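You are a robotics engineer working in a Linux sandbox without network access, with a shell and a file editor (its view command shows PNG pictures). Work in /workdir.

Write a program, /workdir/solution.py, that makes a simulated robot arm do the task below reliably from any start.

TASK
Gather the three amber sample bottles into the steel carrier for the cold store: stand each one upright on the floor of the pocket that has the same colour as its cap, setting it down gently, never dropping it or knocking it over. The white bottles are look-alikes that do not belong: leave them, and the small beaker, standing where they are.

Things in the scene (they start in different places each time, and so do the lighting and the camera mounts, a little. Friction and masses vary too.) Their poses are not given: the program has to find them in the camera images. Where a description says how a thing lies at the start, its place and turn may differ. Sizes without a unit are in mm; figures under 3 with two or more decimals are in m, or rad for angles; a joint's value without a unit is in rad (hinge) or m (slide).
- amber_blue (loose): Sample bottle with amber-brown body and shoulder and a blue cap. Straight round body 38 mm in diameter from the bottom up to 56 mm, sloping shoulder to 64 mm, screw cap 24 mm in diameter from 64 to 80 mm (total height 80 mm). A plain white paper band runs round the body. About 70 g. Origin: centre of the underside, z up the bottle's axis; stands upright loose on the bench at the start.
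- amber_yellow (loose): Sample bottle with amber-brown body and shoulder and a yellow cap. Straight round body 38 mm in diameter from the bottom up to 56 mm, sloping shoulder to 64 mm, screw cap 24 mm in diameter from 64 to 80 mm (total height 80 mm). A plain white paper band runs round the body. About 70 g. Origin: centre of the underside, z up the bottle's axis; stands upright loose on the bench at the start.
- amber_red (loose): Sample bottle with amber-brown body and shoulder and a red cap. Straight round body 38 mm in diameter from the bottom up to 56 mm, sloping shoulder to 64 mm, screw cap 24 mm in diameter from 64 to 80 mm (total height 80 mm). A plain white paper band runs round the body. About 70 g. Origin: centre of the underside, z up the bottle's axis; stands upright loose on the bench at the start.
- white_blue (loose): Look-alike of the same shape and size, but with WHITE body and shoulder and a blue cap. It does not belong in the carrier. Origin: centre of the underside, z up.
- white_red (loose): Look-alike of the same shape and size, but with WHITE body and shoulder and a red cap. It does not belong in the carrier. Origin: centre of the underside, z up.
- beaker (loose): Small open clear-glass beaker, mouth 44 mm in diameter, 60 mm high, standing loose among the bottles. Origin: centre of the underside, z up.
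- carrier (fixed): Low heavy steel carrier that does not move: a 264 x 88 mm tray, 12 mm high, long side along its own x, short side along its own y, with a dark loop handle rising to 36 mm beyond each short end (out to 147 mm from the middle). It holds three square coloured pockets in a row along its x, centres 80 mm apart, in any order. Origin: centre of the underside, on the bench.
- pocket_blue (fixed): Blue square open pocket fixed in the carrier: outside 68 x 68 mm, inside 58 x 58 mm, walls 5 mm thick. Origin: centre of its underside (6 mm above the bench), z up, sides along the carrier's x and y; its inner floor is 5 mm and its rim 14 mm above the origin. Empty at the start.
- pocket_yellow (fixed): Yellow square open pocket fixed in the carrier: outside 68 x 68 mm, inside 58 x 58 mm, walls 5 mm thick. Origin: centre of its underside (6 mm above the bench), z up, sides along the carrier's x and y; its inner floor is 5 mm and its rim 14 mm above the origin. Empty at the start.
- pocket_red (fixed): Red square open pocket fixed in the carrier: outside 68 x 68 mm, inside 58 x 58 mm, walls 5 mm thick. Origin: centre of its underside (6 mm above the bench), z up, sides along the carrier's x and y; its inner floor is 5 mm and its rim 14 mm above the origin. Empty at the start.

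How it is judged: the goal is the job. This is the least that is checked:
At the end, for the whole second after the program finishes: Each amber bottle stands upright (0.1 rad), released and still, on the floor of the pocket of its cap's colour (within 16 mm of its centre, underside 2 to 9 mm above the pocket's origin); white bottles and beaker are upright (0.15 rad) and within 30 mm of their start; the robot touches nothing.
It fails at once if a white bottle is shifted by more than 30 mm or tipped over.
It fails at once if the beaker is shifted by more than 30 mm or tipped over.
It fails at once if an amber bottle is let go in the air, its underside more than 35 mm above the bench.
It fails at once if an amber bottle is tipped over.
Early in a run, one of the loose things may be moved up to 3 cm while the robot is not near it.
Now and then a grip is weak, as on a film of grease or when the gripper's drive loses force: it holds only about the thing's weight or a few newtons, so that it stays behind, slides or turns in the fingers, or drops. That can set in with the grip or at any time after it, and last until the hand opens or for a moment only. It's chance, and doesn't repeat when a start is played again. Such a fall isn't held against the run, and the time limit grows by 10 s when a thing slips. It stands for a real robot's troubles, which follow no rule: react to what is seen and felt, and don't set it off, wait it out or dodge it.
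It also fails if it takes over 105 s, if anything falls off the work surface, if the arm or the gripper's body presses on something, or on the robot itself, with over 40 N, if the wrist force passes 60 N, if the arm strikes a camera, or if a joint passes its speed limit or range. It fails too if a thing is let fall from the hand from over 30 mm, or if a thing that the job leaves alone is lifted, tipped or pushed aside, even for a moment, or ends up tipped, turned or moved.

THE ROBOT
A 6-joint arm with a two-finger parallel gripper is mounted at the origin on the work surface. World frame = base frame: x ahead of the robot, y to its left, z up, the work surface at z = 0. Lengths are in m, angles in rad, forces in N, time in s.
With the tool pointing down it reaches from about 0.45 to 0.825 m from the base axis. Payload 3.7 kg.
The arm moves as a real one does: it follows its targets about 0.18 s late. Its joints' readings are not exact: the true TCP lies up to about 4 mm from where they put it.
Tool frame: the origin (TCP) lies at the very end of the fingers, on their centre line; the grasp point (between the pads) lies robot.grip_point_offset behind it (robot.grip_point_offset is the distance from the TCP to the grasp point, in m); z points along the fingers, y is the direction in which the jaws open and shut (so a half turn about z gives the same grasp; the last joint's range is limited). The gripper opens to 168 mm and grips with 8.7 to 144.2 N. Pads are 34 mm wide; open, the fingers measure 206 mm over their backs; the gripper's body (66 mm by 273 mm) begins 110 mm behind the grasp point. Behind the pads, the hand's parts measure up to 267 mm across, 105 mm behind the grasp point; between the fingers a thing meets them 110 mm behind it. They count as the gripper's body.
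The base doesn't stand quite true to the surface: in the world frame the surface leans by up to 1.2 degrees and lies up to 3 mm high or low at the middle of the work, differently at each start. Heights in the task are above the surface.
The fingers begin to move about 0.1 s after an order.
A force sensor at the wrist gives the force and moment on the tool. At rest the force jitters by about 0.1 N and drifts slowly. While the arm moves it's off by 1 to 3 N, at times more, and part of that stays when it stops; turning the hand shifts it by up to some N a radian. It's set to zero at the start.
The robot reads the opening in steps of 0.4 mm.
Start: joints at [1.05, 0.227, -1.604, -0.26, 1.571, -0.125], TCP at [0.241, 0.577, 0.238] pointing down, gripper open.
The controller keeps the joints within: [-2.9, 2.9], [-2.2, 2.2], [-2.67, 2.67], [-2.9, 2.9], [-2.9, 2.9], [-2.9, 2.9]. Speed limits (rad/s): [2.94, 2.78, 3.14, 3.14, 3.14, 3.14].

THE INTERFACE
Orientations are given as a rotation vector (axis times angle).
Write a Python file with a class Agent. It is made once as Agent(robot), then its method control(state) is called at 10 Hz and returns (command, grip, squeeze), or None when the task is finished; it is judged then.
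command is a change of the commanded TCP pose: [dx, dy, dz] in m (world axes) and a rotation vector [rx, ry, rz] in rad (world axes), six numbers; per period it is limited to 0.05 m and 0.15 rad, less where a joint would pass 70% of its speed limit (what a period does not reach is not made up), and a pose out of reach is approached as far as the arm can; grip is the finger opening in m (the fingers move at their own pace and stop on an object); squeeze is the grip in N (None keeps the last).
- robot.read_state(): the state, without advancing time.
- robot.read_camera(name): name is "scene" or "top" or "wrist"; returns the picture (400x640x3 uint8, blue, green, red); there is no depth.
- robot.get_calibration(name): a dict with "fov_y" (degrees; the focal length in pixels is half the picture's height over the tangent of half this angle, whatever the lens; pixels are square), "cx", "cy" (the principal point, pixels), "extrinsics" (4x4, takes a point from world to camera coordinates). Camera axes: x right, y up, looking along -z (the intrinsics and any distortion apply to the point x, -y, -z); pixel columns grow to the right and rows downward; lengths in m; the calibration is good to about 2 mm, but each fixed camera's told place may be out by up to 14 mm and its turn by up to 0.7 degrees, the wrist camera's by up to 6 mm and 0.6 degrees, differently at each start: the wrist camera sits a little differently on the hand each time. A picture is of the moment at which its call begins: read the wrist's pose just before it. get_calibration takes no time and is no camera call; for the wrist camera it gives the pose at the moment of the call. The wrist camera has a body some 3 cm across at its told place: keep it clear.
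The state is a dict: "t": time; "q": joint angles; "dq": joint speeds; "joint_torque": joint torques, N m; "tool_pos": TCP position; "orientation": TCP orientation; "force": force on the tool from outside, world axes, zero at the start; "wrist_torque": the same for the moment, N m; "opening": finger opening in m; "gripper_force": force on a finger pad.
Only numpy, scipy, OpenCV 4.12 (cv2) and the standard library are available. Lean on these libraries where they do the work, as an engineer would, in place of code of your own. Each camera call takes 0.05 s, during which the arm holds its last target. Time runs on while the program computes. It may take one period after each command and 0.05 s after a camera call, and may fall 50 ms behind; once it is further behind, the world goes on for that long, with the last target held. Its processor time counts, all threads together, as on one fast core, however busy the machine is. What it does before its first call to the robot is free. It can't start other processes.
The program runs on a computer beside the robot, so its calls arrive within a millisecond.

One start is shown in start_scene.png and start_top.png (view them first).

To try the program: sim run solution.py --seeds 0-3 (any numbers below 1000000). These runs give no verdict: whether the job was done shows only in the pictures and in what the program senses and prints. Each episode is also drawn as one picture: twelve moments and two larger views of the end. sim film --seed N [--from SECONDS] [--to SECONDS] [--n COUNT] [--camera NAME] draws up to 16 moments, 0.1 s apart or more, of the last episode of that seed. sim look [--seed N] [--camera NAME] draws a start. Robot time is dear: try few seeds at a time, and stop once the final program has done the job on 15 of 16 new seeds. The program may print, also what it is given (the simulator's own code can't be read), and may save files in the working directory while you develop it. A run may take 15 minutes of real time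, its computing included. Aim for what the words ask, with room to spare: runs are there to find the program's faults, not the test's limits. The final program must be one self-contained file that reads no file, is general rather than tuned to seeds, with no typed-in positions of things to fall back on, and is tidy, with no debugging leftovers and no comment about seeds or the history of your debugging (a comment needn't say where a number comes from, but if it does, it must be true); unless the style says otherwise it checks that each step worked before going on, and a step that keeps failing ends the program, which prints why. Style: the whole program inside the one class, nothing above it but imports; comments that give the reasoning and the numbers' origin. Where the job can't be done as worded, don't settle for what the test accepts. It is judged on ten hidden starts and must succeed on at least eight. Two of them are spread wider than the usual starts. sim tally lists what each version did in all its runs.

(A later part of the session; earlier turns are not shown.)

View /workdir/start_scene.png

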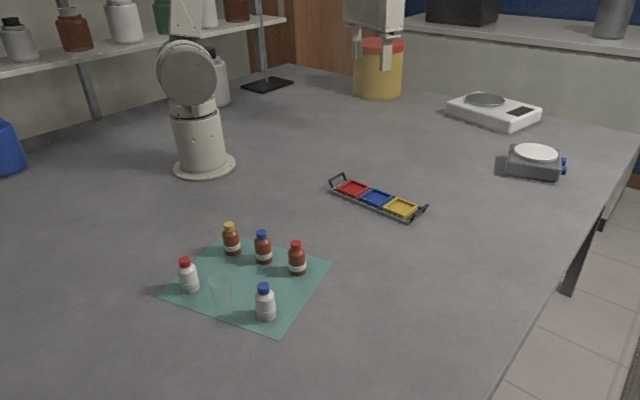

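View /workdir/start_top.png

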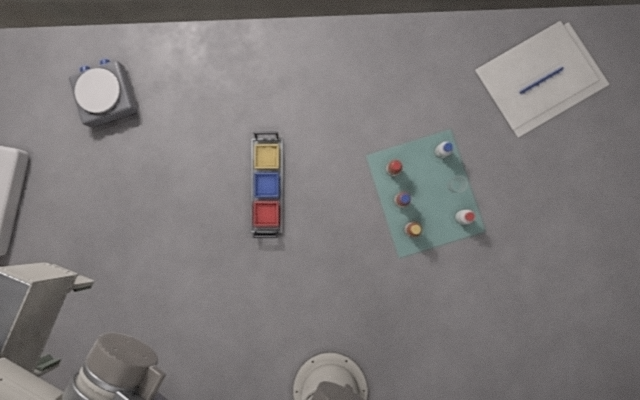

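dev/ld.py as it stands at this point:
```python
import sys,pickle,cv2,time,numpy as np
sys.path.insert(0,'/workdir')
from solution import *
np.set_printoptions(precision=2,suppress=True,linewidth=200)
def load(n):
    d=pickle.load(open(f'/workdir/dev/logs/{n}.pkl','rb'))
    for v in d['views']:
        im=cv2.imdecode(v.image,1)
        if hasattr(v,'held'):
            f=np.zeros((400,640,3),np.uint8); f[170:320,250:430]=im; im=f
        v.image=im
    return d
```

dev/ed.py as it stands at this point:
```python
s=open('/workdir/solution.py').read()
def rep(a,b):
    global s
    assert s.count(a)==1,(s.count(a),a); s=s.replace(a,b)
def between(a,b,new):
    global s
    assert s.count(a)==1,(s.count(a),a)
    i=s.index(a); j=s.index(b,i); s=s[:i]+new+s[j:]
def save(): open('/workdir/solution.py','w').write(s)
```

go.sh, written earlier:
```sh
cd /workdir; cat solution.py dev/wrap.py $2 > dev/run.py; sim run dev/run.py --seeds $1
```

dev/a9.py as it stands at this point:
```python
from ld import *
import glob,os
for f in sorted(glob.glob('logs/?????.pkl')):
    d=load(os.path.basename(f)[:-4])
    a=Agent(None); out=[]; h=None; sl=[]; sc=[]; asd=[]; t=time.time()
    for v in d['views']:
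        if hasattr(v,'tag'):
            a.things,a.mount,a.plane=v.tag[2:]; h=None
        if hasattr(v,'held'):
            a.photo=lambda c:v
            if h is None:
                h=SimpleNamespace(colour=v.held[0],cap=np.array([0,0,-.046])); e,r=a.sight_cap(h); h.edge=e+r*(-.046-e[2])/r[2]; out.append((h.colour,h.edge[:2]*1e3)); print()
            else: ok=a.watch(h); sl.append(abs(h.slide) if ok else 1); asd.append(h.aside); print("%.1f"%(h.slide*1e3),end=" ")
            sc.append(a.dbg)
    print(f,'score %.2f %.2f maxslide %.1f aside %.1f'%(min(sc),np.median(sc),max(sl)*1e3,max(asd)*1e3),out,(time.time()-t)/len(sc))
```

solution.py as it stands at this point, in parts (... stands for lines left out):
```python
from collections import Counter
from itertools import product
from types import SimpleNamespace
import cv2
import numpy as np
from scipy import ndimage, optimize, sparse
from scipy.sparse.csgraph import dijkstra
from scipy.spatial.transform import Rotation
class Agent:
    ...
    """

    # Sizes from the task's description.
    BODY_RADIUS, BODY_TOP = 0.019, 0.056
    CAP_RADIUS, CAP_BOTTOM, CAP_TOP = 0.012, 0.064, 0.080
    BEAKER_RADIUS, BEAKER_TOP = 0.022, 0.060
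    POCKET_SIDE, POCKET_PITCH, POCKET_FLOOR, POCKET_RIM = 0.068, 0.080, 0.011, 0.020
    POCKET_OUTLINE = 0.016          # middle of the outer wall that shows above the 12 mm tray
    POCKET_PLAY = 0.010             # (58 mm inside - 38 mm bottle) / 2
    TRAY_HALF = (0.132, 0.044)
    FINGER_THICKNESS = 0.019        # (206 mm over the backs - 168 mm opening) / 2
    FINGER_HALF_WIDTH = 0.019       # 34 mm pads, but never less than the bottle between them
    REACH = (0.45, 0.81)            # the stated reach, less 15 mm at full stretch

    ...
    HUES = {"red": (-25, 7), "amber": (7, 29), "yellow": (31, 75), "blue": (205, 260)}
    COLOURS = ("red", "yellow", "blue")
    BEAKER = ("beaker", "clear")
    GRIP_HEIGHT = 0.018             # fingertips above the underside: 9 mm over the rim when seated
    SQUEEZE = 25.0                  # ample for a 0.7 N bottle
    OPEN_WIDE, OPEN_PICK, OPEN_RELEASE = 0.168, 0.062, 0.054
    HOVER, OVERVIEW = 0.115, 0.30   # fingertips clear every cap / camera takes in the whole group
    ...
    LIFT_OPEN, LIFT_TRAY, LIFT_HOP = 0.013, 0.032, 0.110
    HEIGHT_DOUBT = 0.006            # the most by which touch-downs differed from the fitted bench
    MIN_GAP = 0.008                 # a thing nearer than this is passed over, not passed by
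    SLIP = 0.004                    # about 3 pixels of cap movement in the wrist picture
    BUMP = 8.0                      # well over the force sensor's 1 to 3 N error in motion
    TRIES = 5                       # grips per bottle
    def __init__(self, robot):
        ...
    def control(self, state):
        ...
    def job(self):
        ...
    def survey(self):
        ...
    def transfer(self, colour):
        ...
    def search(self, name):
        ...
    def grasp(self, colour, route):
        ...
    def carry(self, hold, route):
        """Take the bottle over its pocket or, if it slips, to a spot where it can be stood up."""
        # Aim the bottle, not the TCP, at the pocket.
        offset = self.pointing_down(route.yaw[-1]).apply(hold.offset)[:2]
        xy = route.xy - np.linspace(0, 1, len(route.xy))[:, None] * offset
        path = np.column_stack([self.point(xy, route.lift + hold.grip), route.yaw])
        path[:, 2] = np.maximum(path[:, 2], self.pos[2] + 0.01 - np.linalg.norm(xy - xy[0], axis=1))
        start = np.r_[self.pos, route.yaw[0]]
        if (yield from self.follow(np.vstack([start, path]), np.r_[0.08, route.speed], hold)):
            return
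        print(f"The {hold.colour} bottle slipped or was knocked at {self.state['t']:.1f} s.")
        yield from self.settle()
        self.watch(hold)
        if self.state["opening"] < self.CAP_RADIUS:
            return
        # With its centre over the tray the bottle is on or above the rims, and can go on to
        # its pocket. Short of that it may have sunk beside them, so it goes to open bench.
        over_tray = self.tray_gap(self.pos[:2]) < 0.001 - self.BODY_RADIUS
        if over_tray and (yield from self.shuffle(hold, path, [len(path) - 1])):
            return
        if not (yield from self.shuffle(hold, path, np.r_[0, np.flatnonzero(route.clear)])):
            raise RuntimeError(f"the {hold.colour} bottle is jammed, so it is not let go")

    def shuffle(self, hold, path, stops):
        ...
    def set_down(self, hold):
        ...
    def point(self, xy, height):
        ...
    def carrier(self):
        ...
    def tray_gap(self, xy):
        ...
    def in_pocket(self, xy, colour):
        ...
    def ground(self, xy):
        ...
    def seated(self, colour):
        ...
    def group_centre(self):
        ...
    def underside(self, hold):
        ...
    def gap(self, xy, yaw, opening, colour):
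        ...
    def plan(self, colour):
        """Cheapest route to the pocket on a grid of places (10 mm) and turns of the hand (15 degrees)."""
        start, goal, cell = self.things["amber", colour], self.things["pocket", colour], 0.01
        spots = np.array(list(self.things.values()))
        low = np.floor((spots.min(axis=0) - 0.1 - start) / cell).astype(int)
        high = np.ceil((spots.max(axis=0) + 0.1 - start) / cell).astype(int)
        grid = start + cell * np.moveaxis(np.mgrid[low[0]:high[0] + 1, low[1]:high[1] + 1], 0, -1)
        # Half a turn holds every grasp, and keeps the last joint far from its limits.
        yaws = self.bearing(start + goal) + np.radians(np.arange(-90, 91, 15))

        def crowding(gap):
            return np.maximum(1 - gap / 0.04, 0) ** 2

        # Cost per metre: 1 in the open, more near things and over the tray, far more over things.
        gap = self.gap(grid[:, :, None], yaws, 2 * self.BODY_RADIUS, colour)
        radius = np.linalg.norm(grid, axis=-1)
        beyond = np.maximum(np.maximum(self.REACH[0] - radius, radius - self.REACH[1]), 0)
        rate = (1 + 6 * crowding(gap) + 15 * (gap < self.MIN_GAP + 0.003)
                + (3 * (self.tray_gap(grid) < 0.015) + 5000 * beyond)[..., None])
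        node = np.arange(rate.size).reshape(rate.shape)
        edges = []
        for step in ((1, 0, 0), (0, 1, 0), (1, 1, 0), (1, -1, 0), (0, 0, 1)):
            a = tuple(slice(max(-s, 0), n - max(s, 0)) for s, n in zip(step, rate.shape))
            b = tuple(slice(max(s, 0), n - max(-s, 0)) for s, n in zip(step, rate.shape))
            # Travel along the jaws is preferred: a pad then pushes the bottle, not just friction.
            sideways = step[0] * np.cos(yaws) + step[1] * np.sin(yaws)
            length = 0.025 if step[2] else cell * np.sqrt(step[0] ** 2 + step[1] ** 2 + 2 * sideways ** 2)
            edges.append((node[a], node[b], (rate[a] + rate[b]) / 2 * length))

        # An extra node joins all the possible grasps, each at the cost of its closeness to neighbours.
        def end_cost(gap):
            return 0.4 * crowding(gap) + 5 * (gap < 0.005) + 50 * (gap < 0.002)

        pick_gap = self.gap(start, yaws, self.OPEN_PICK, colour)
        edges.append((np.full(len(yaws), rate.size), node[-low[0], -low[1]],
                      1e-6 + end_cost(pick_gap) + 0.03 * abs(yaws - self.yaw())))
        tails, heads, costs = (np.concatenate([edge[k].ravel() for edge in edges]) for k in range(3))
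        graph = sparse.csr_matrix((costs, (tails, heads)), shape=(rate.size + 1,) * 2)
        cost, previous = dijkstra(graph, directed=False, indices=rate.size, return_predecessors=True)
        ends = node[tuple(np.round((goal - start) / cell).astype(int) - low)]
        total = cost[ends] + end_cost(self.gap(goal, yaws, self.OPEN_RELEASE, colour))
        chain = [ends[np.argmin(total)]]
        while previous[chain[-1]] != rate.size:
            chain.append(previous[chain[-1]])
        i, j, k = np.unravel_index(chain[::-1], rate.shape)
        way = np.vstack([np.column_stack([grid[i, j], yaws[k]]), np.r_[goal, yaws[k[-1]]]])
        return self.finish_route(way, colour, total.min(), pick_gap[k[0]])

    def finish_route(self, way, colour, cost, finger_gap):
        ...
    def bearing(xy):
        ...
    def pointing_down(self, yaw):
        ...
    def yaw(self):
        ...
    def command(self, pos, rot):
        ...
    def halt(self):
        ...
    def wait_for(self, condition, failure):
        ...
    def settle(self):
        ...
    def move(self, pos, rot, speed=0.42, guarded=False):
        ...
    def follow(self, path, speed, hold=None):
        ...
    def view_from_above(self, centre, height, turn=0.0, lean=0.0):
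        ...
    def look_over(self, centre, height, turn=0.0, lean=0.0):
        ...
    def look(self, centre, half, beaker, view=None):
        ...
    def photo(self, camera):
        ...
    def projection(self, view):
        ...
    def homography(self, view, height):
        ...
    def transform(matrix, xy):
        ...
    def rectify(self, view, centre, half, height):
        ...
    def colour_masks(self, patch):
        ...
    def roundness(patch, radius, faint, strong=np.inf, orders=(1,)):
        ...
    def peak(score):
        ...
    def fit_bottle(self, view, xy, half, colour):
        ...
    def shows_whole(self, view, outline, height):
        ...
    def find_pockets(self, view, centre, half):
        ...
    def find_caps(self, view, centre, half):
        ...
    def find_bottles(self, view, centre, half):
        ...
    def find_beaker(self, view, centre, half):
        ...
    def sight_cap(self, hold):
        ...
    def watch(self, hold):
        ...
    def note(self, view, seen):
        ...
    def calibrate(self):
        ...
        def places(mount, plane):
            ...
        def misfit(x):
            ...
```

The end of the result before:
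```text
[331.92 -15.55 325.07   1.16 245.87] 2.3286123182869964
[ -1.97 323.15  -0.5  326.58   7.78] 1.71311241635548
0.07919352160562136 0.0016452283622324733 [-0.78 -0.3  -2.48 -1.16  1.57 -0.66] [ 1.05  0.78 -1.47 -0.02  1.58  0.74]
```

```bash
cd /workdir; rm dev/logs/*.txt
(cat dev/inj.py; echo "PLAN=['dP',None,'dP',None,'dM',None,'fP']")>dev/i.py; sh dev/go.sh 5,7 dev/i.py
cat > dev/i.py <<'E'

_B2=Agent
class Agent(_B2):
    def find_beaker(s,*a): return {}
E
sh dev/go.sh 23 dev/i.py
tail -n 70 dev/logs/?????.txt | sed 's/| mount.*//'
```

```text
seed 5: ran (55.03 s, 0.72 s of it while the program computed)
  peaks (forces smoothed over 0.04 s; joint_speed as a share of its limit): {'wrist_N': 8.31, 'joint_speed': 0.46}
  printed:
    inject dP 17.2
    The red bottle slipped or was knocked at 17.7 s.
    inject dP 47.1
    The yellow bottle slipped or was knocked at 47.5 s.
    Done: the three amber bottles stand in their pockets.
    log 61727
    final {'red': array([ 2.6, -1.7]), 'yellow': array([-0.7,  0.1]), 'blue': array([-1.9, -0.3])}
seed 7: ran (25.84 s, 0.39 s of it while the program computed)
  peaks (forces smoothed over 0.04 s; joint_speed as a share of its limit): {'wrist_N': 4.91, 'joint_speed': 0.45}
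  printed:
    inject dP 16.9
    The yellow bottle slipped or was knocked at 17.4 s.
    Stopped at 24.4 s: the yellow bottle is not seen standing; it may have fallen over
    log 64813
    final {'red': array([ -26.4, -377. ]), 'yellow': array([-0.4,  0.9]), 'blue': array([-256. , -272.3])}
seed 5 drawn, picture: /workdir/pics/film_21_5.png
seed 7 drawn, picture: /workdir/pics/film_21_7.png
2 run
seed 23: ran (67.55 s, 0.55 s of it while the program computed)
  peaks (forces smoothed over 0.04 s; joint_speed as a share of its limit): {'wrist_N': 14.07, 'joint_speed': 0.46}
  printed:
    The beaker is not found, so the bottles will be lifted over the whole group.
    Done: the three amber bottles stand in their pockets.
    log 65015
    final {'red': array([1.2, 0.7]), 'yellow': array([-0.3,  1.3]), 'blue': array([-0.9,  0.6])}
seed 23 drawn, picture: /workdir/pics/film_22_23.png
1 run
==> dev/logs/61727.txt <==
7.5 look 4 ab:0.0 ar:0.0 bc:0.0 wb:0.0 wr:0.0 
9.6 look 5 ab:1.0 ar:1.3 ay:0.0 bc:1.0 wb:1.7 wr:1.2 
11.1 look 6 ab:2.8 ar:1.1 ay:5.0 bc:3.5 wb:1.1 wr:0.4 
12.6 look 7 ab:0.2 ar:0.8 
12.6 grasp red cost 0.64 fgap 43 maxlift 32 mingap 43 yaw 9..9 r 0.48..0.59
15.0  held [-1.6] 0.037399999999999996 24.979175068438053
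17.2 INJECT dP tray -3
19.1  carried 0.2 -0.0 -0.1 0.2 0.2 -0.0 -0.0 0.1 -0.1 -0.1 0.1 0.0 -0.1 0.2 0.3 0.3 8.0 3.9
20.3  down 10.1 5.3 5.5 | underside 21.2 [ 0.8 -0.7 -0.3]
21.6 look 30 ar:7.7 
23.5 look 31 ab:0.4 ay:0.1 bc:1.2 wb:0.2 wr:0.1 
25.0 look 32 ab:1.3 ay:0.8 
25.0 grasp blue cost 0.81 fgap 48 maxlift 32 mingap 29 yaw 1..-14 r 0.54..0.60
27.4  held [-1.5] 0.037399999999999996 24.975564256310463
31.2  carried 0.0 0.1 0.0 0.2 0.0 0.1 0.2 0.2 0.2 0.3 0.2 0.3 0.4 0.4 0.5 0.2 0.1 0.2 0.1 0.1 -0.0 0.4 0.3 0.4 0.2 0.2
33.5  down 0.5 0.1 0.2 0.1 0.3 0.4 0.3 0.2 1.1 | underside 13.2 [-0.3 -1.6  7.9]
35.0 look 69 ab:0.2 
36.8 look 70 ay:0.4 bc:0.6 wb:0.1 wr:0.1 
38.4 look 71 ay:0.2 
38.4 grasp yellow cost 1.97 fgap 80 maxlift 32 mingap 29 yaw -0..-15 r 0.45..0.72
40.8  held [-1.3] 0.037399999999999996 24.977242536842823
47.1 INJECT dP tray -6
48.9  carried -0.1 0.1 0.0 0.1 0.1 0.1 0.2 0.2 0.1 0.3 0.2 0.3 0.4 0.5 0.6 0.7 0.7 0.8 0.9 0.7 0.7 0.6 0.9 0.9 0.8 0.9 0.9 0.8 0.8 0.6 0.5 0.6 0.7 0.5 0.5 0.5 0.5 0.6 0.5 0.7 0.5 0.6 0.5 11.3 11.6
50.7  down 20.4 20.4 20.3 19.8 19.3 18.9 18.6 17.9 17.3 16.8 | underside 12.2 [ 1.3 -0.2 -0. ]
52.0 look 128 ar:5.9 ay:0.4 
53.4 look 129 ab:1.6 ar:0.9 ay:0.4 

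==> dev/logs/64813.txt <==
7.6 look 4 ab:0.0 ar:0.0 ay:0.0 bc:0.0 wb:0.0 wr:0.0 
9.8 look 5 ab:1.1 ar:2.0 ay:1.4 bc:1.5 wb:0.9 wr:2.1 
11.1 look 6 ab:0.7 ar:0.3 ay:0.4 wb:0.6 wr:0.4 
12.6 look 7 ab:0.8 ay:0.4 wr:0.6 
12.6 grasp yellow cost 0.70 fgap 35 maxlift 32 mingap 25 yaw -0..-15 r 0.55..0.66
14.9  held [0.] 0.037399999999999996 24.992099851369858
16.9 INJECT dP tray -2
19.2  carried 0.1 0.1 0.1 0.0 0.1 0.1 0.2 0.3 0.2 0.1 0.2 0.3 0.2 0.2 8.0 10.1
20.2  down X X -10.1 X -11.6 | underside 42.0 [-0.1 -1.  -0.3]
21.6 look 30 wr:3.0 
22.8 look 31 wr:0.6 
24.4 look 32 wr:0.1 

==> dev/logs/65015.txt <==
8.1 look 4 ab:0.0 ar:0.0 ay:0.0 wb:0.0 wr:0.0 
10.3 look 5 ab:2.1 ar:2.6 ay:1.8 wb:2.3 wr:2.5 
11.6 look 6 ab:0.8 ar:0.8 ay:0.4 wb:0.4 wr:0.7 
13.7 look 7 ab:0.2 ar:0.2 ay:0.5 wb:0.6 wr:0.4 
17.2 look 8 ab:0.2 ar:0.4 ay:0.5 wb:0.5 wr:0.6 
20.0 look 9 ay:0.9 wr:0.3 
20.0 grasp yellow cost 0.54 fgap 52 maxlift 110 mingap 27 yaw -16..-16 r 0.59..0.64
22.4  held [0.5] 0.037399999999999996 24.988237246870995
28.1  carried -0.1 0.0 -0.0 -0.0 0.1 0.0 0.0 0.0 0.0 0.1 0.1 0.0 0.1 -0.0 0.0 0.0 0.0 0.0 0.1 0.0 0.0 0.0 0.0 0.1 0.1 0.1 0.1 0.2 0.1 0.1 0.2 0.1 0.0 0.1 0.1 0.2 0.1 0.1
30.9  down 0.1 0.2 0.2 0.1 0.2 0.1 0.2 0.2 0.2 0.1 | underside 13.6 [-3.6 -1.   7.6]
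32.3 look 59 ay:1.1 
34.1 look 60 ab:0.6 ar:0.3 wb:0.6 wr:0.7 
35.5 look 61 ab:1.5 wb:1.3 
35.5 grasp blue cost 0.64 fgap 45 maxlift 110 mingap 34 yaw 10..-5 r 0.51..0.56
37.9  held [-0.5] 0.037399999999999996 24.97912421822548
46.0  carried -0.1 0.0 0.0 0.0 0.1 0.1 0.1 0.1 0.1 0.1 0.1 0.1 0.1 0.0 0.1 0.1 -0.1 0.0 -0.1 0.0 0.1 0.1 -0.1 0.2 0.1 0.1 0.1 0.1 0.0 0.1 0.1 0.1 0.1 0.2 0.1 0.2 0.1 0.2 0.1 0.1 0.0 0.1 0.0 0.1 0.1 0.2 0.2 0.3 0.3 0.3 0.3 0.2 0.3 0.3
48.1  down 0.3 0.3 0.4 0.4 0.1 | underside 15.8 [-4.3 -0.5 12.3]
49.5 look 122 ab:1.3 ay:1.1 
51.1 look 123 ar:0.4 wb:1.0 wr:0.2 
52.5 look 124 ar:0.8 wb:0.3 
52.5 grasp red cost 0.91 fgap 86 maxlift 110 mingap 29 yaw -24..-24 r 0.44..0.48
54.9  held [-1.7] 0.037399999999999996 24.935797322541475
60.6  carried -0.0 0.2 0.0 0.0 -0.1 -0.1 0.0 0.0 -0.0 0.2 0.0 0.1 0.0 0.1 0.3 0.2 0.2 -0.0 -0.0 0.0 0.3 -0.1 0.1 0.1 0.2 0.2 0.2 3.3 3.4 3.5 3.6 3.6 3.6 3.5 3.5 3.4 3.4 3.3
63.5  down 3.7 3.6 3.6 3.7 3.3 3.3 3.3 3.5 | underside 14.2 [-5.  -0.6 14. ]
65.0 look 172 ab:0.6 ar:1.1 
65.9 look 173 ab:0.2 ar:0.2 ay:0.7
```

```bash
cd /workdir/dev; python3 -c "
from ld import *
out=[]
for f,t0 in (('61727',17.2),('64813',16.9)):
    d=load(f); H=[v for v in d['views'] if v.state['t']>t0][:9]
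    out.append(np.hstack([v.image[170:320,270:410] for v in H]))
    for v in H: print(f,'%.2f'%v.state['t'],v.state['tool_pos']*1e3,v.state['force'],'%.1f'%(v.state['opening']*1e3),'%.1f'%v.state['gripper_force'])
d=load('65015'); H=[v for v in d['views'] if v.state['t']>58.3 and hasattr(v,'held')][:9]
out.append(np.hstack([v.image[170:320,270:410] for v in H]))
for v in H: print('%.2f'%v.state['t'],v.state['tool_pos']*1e3,v.state['force'],'%.1f'%(v.state['opening']*1e3),'%.1f'%v.state['gripper_force'])
out.append(np.hstack([load('64813')['views'][30].image[:300,5:635],load('61727')['views'][30].image[:300,5:635]]))
cv2.imwrite('../m.png',cv2.resize(np.vstack(out),None,fx=1.5,fy=1.5))"
```

View /workdir/m.png

```text
61727 17.24 [459.88 152.99  51.4 ] [ 2.01 -0.85 -0.45] 37.4 25.0
61727 17.39 [459.43 163.53  51.16] [ 0.32 -0.5   0.36] 37.4 25.0
61727 17.54 [459.57 174.11  51.41] [ 0.98 -1.04  0.46] 39.3 0.1
61727 17.99 [460.06 174.6   52.01] [ 1.84 -0.61 -0.48] 39.3 0.1
61727 19.34 [463.23 213.6   51.72] [ 1.23 -0.67 -0.14] 39.3 0.1
61727 19.99 [463.61 214.15  46.76] [ 1.18 -0.96  0.15] 39.3 0.0
61727 20.14 [463.79 214.21  46.79] [ 0.94 -0.74  0.18] 39.3 0.1
61727 21.59 [463.55 214.5  126.95] [ 1.37 -0.61 -0.19] 53.9 0.0
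61727 23.54 [ 532.27 -133.05  297.53] [ 1.13 -0.55 -0.28] 167.9 0.0
64813 17.05 [600.93  49.39  52.18] [-0.46 -0.76 -1.45] 37.4 25.0
64813 17.20 [608.66  56.7   52.71] [ 0.07 -1.55  0.83] 39.3 0.1
64813 17.65 [609.68  57.07  54.14] [-0.03 -1.32 -0.1 ] 39.3 0.3
64813 19.50 [652.07  89.99  53.16] [-0.45 -1.05 -0.47] 39.3 0.0
64813 19.65 [652.36  89.93  53.41] [-0.7  -0.82 -0.21] 39.3 0.0
64813 19.80 [652.18  89.93  52.89] [-0.57 -1.12 -0.41] 39.3 0.0
64813 19.95 [652.19  90.03  52.28] [-0.56 -1.02 -0.05] 39.3 0.0
64813 20.10 [652.44  90.06  51.96] [-0.49 -0.91  0.05] 39.3 0.0
64813 21.55 [652.32  90.42 128.9 ] [-0.22 -0.85 -0.02] 53.9 0.0
58.35 [462.77  86.69 129.71] [-1.61 -1.85 -0.85] 37.4 24.9
58.50 [467.02  77.26 129.56] [-2.38 -1.45 -0.46] 37.4 24.9
58.65 [471.96  68.11 129.23] [-1.59 -1.56 -1.07] 37.4 24.9
58.80 [476.23  58.52 129.32] [-0.81 -1.46 -0.19] 37.4 24.9
58.95 [478.52  48.29 129.52] [-1.3  -2.11 -0.67] 37.4 24.9
59.10 [479.48  37.77 129.84] [-0.74 -1.63  0.1 ] 37.4 25.0
59.25 [477.85  27.43 129.9 ] [-0.89 -1.82 -0.08] 37.4 25.0
59.40 [474.75  17.47 130.09] [-1.78 -1.26 -0.11] 37.4 25.0
59.55 [470.5    7.84 129.91] [-1.45 -2.22 -0.26] 37.4 25.0
```

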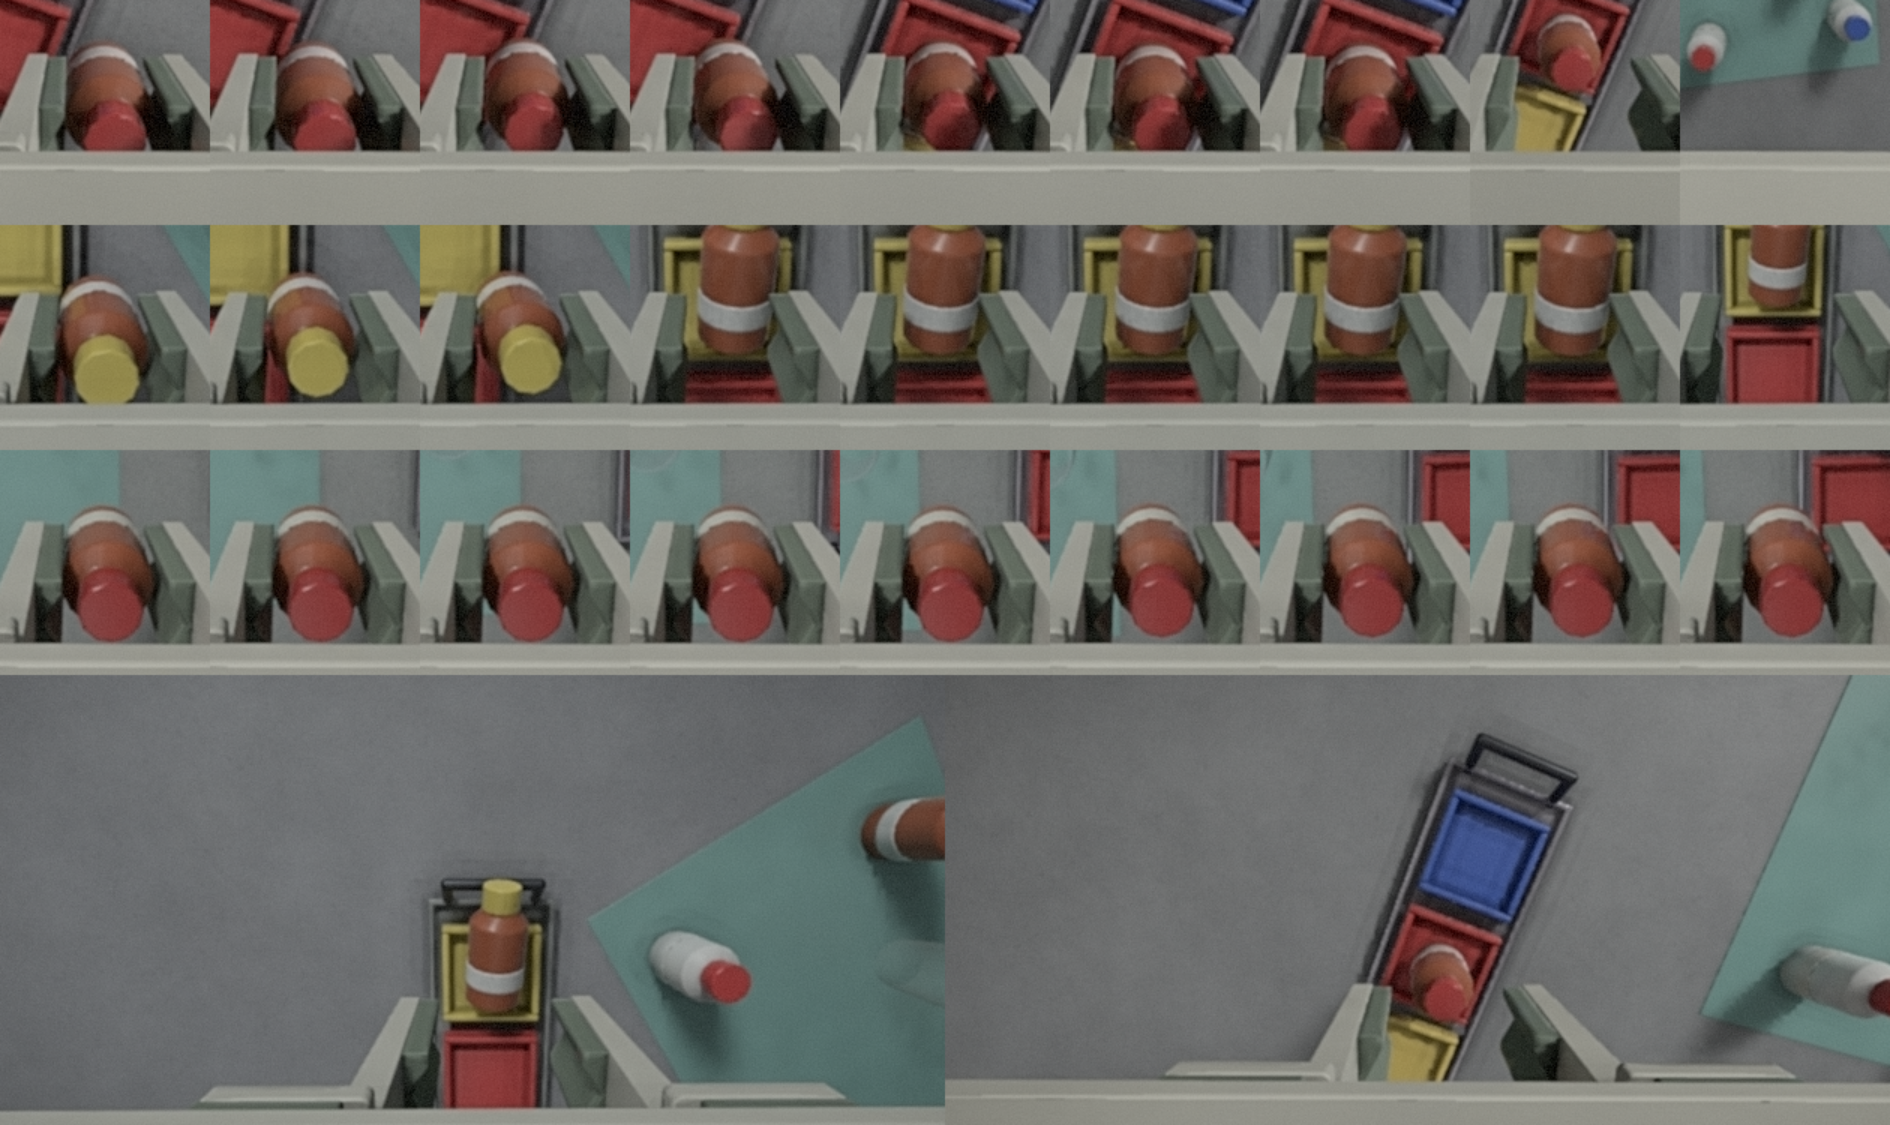

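```bash
cd /workdir/dev; python3 - <<'E'
from ed import *
rep("""        path[:, 2] = np.maximum(path[:, 2], self.pos[2] + 0.01 - np.linalg.norm(xy - xy[0], axis=1))
""","")
rep("POCKET_OUTLINE = 0.016          # middle of the outer wall that shows above the 12 mm tray","POCKET_OUTLINE = 0.014          # its outline takes in the outer wall, which runs from 6 to 20 mm up")
between("        spots = np.array(list(self.things.values()))","        def crowding",'''        # The grid is centred on the pocket and square with the carrier.
        axes = self.carrier()[1]
        spots = (np.array(list(self.things.values())) - goal) @ axes.T
        low = np.floor((spots.min(axis=0) - 0.1) / cell).astype(int)
        high = np.ceil((spots.max(axis=0) + 0.1) / cell).astype(int)
        grid = goal + cell * np.moveaxis(np.mgrid[low[0]:high[0] + 1, low[1]:high[1] + 1], 0, -1) @ axes
        # A little over half a turn holds every grasp, and keeps the last joint far from its limits.
        yaws = self.bearing(axes[0]) + np.radians(np.arange(-360, 361, 15))
        yaws = yaws[abs(yaws - self.bearing(start + goal)) < np.radians(100)]

''')
between("        radius = np.linalg.norm(grid, axis=-1)","        node = np.arange",'''        tray, radius = self.tray_gap(grid)[..., None], np.linalg.norm(grid, axis=-1, keepdims=True)
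        beyond = np.maximum(np.maximum(self.REACH[0] - radius, radius - self.REACH[1]), 0)
        rate = 1 + 6 * crowding(gap) + 3 * (tray < 0.015) + 25 * (gap < self.MIN_GAP + 0.003) + 3000 * beyond
''')
between("            # Travel along the jaws is preferred","            edges.append((node[a]",'''            # Travel should be along the jaws, above all at the tray: a bottle that has slipped
            # is then pushed upright by a pad and cannot topple out between the two.
            dx, dy = cell * np.array(step[:2]) @ axes
            sideways = (dx * np.cos(yaws) + dy * np.sin(yaws)) * np.where(tray[a[:2]] < 0.03, 8, 2.5)
            length = 0.025 if step[2] else np.sqrt(dx ** 2 + dy ** 2 + sideways ** 2)
''')
rep("node[-low[0], -low[1]],\n","first,\n")
rep("""        edges.append((np.full(len(yaws)""","""        first = node[tuple(np.round(axes @ (start - goal) / cell).astype(int) - low)]
        edges.append((np.full(len(yaws)""")
rep("ends = node[tuple(np.round((goal - start) / cell).astype(int) - low)]","ends = node[tuple(-low)]")
rep("np.vstack([np.column_stack([grid[i, j], yaws[k]]), np.r_[goal, yaws[k[-1]]]])","np.vstack([np.r_[start, yaws[k[0]]], np.column_stack([grid[i, j], yaws[k]])])")
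save()
E
cat > a10.py <<'E'
from ld import *
import glob,os
ims=[]
for f in sorted(glob.glob('logs/?????.pkl'))[:int(sys.argv[1]) if sys.argv[1:] else 99]:
    d=load(os.path.basename(f)[:-4]); a=Agent(None); a.things,a.mount,a.plane=d['views'][6].tag[2:]; a.rot=a.pointing_down(0)
    im=np.full((450,600,3),255,np.uint8); px=lambda p:(int(300-p[1]*600),int(560-p[0]*600))
    for r in a.REACH: cv2.circle(im,px((0,0)),int(r*600),(200,200,200))
    C=dict(red=(0,0,255),yellow=(0,190,220),blue=(255,0,0),clear=(0,160,0))
    for (k,c),xy in a.things.items(): cv2.circle(im,px(xy),20 if k=='pocket' else 12,C[c],-1 if k=='amber' else 1)
    left=list(a.COLOURS)
    while left:
        R={c:a.plan(c) for c in left}; c=min(left,key=lambda c:R[c].cost); r=R[c]; left.remove(c)
        for i,(p,y,l) in enumerate(zip(r.xy,r.yaw,r.lift)):
            cv2.circle(im,px(p),1 if l<.04 else 3,C[c],-1)
            if i%12==0: u=.038*np.array([-np.sin(y),np.cos(y)]); cv2.line(im,px(p-u),px(p+u),(90,90,90))
        cv2.putText(im,'%s %.2f %.0f'%(c,r.cost,1e3*a.gap(r.xy,r.yaw,.038,c).min()),(10,440-15*len(left)),0,.45,0)
        a.things['amber',c]=a.things['pocket',c]
    ims.append(im[50:])
while len(ims)%3: ims.append(ims[0]*0)
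cv2.imwrite('../m.png',np.vstack([np.hstack(ims[k:k+3]) for k in range(0,len(ims),3)]))
E
python3 a10.py
```

View /workdir/m.png

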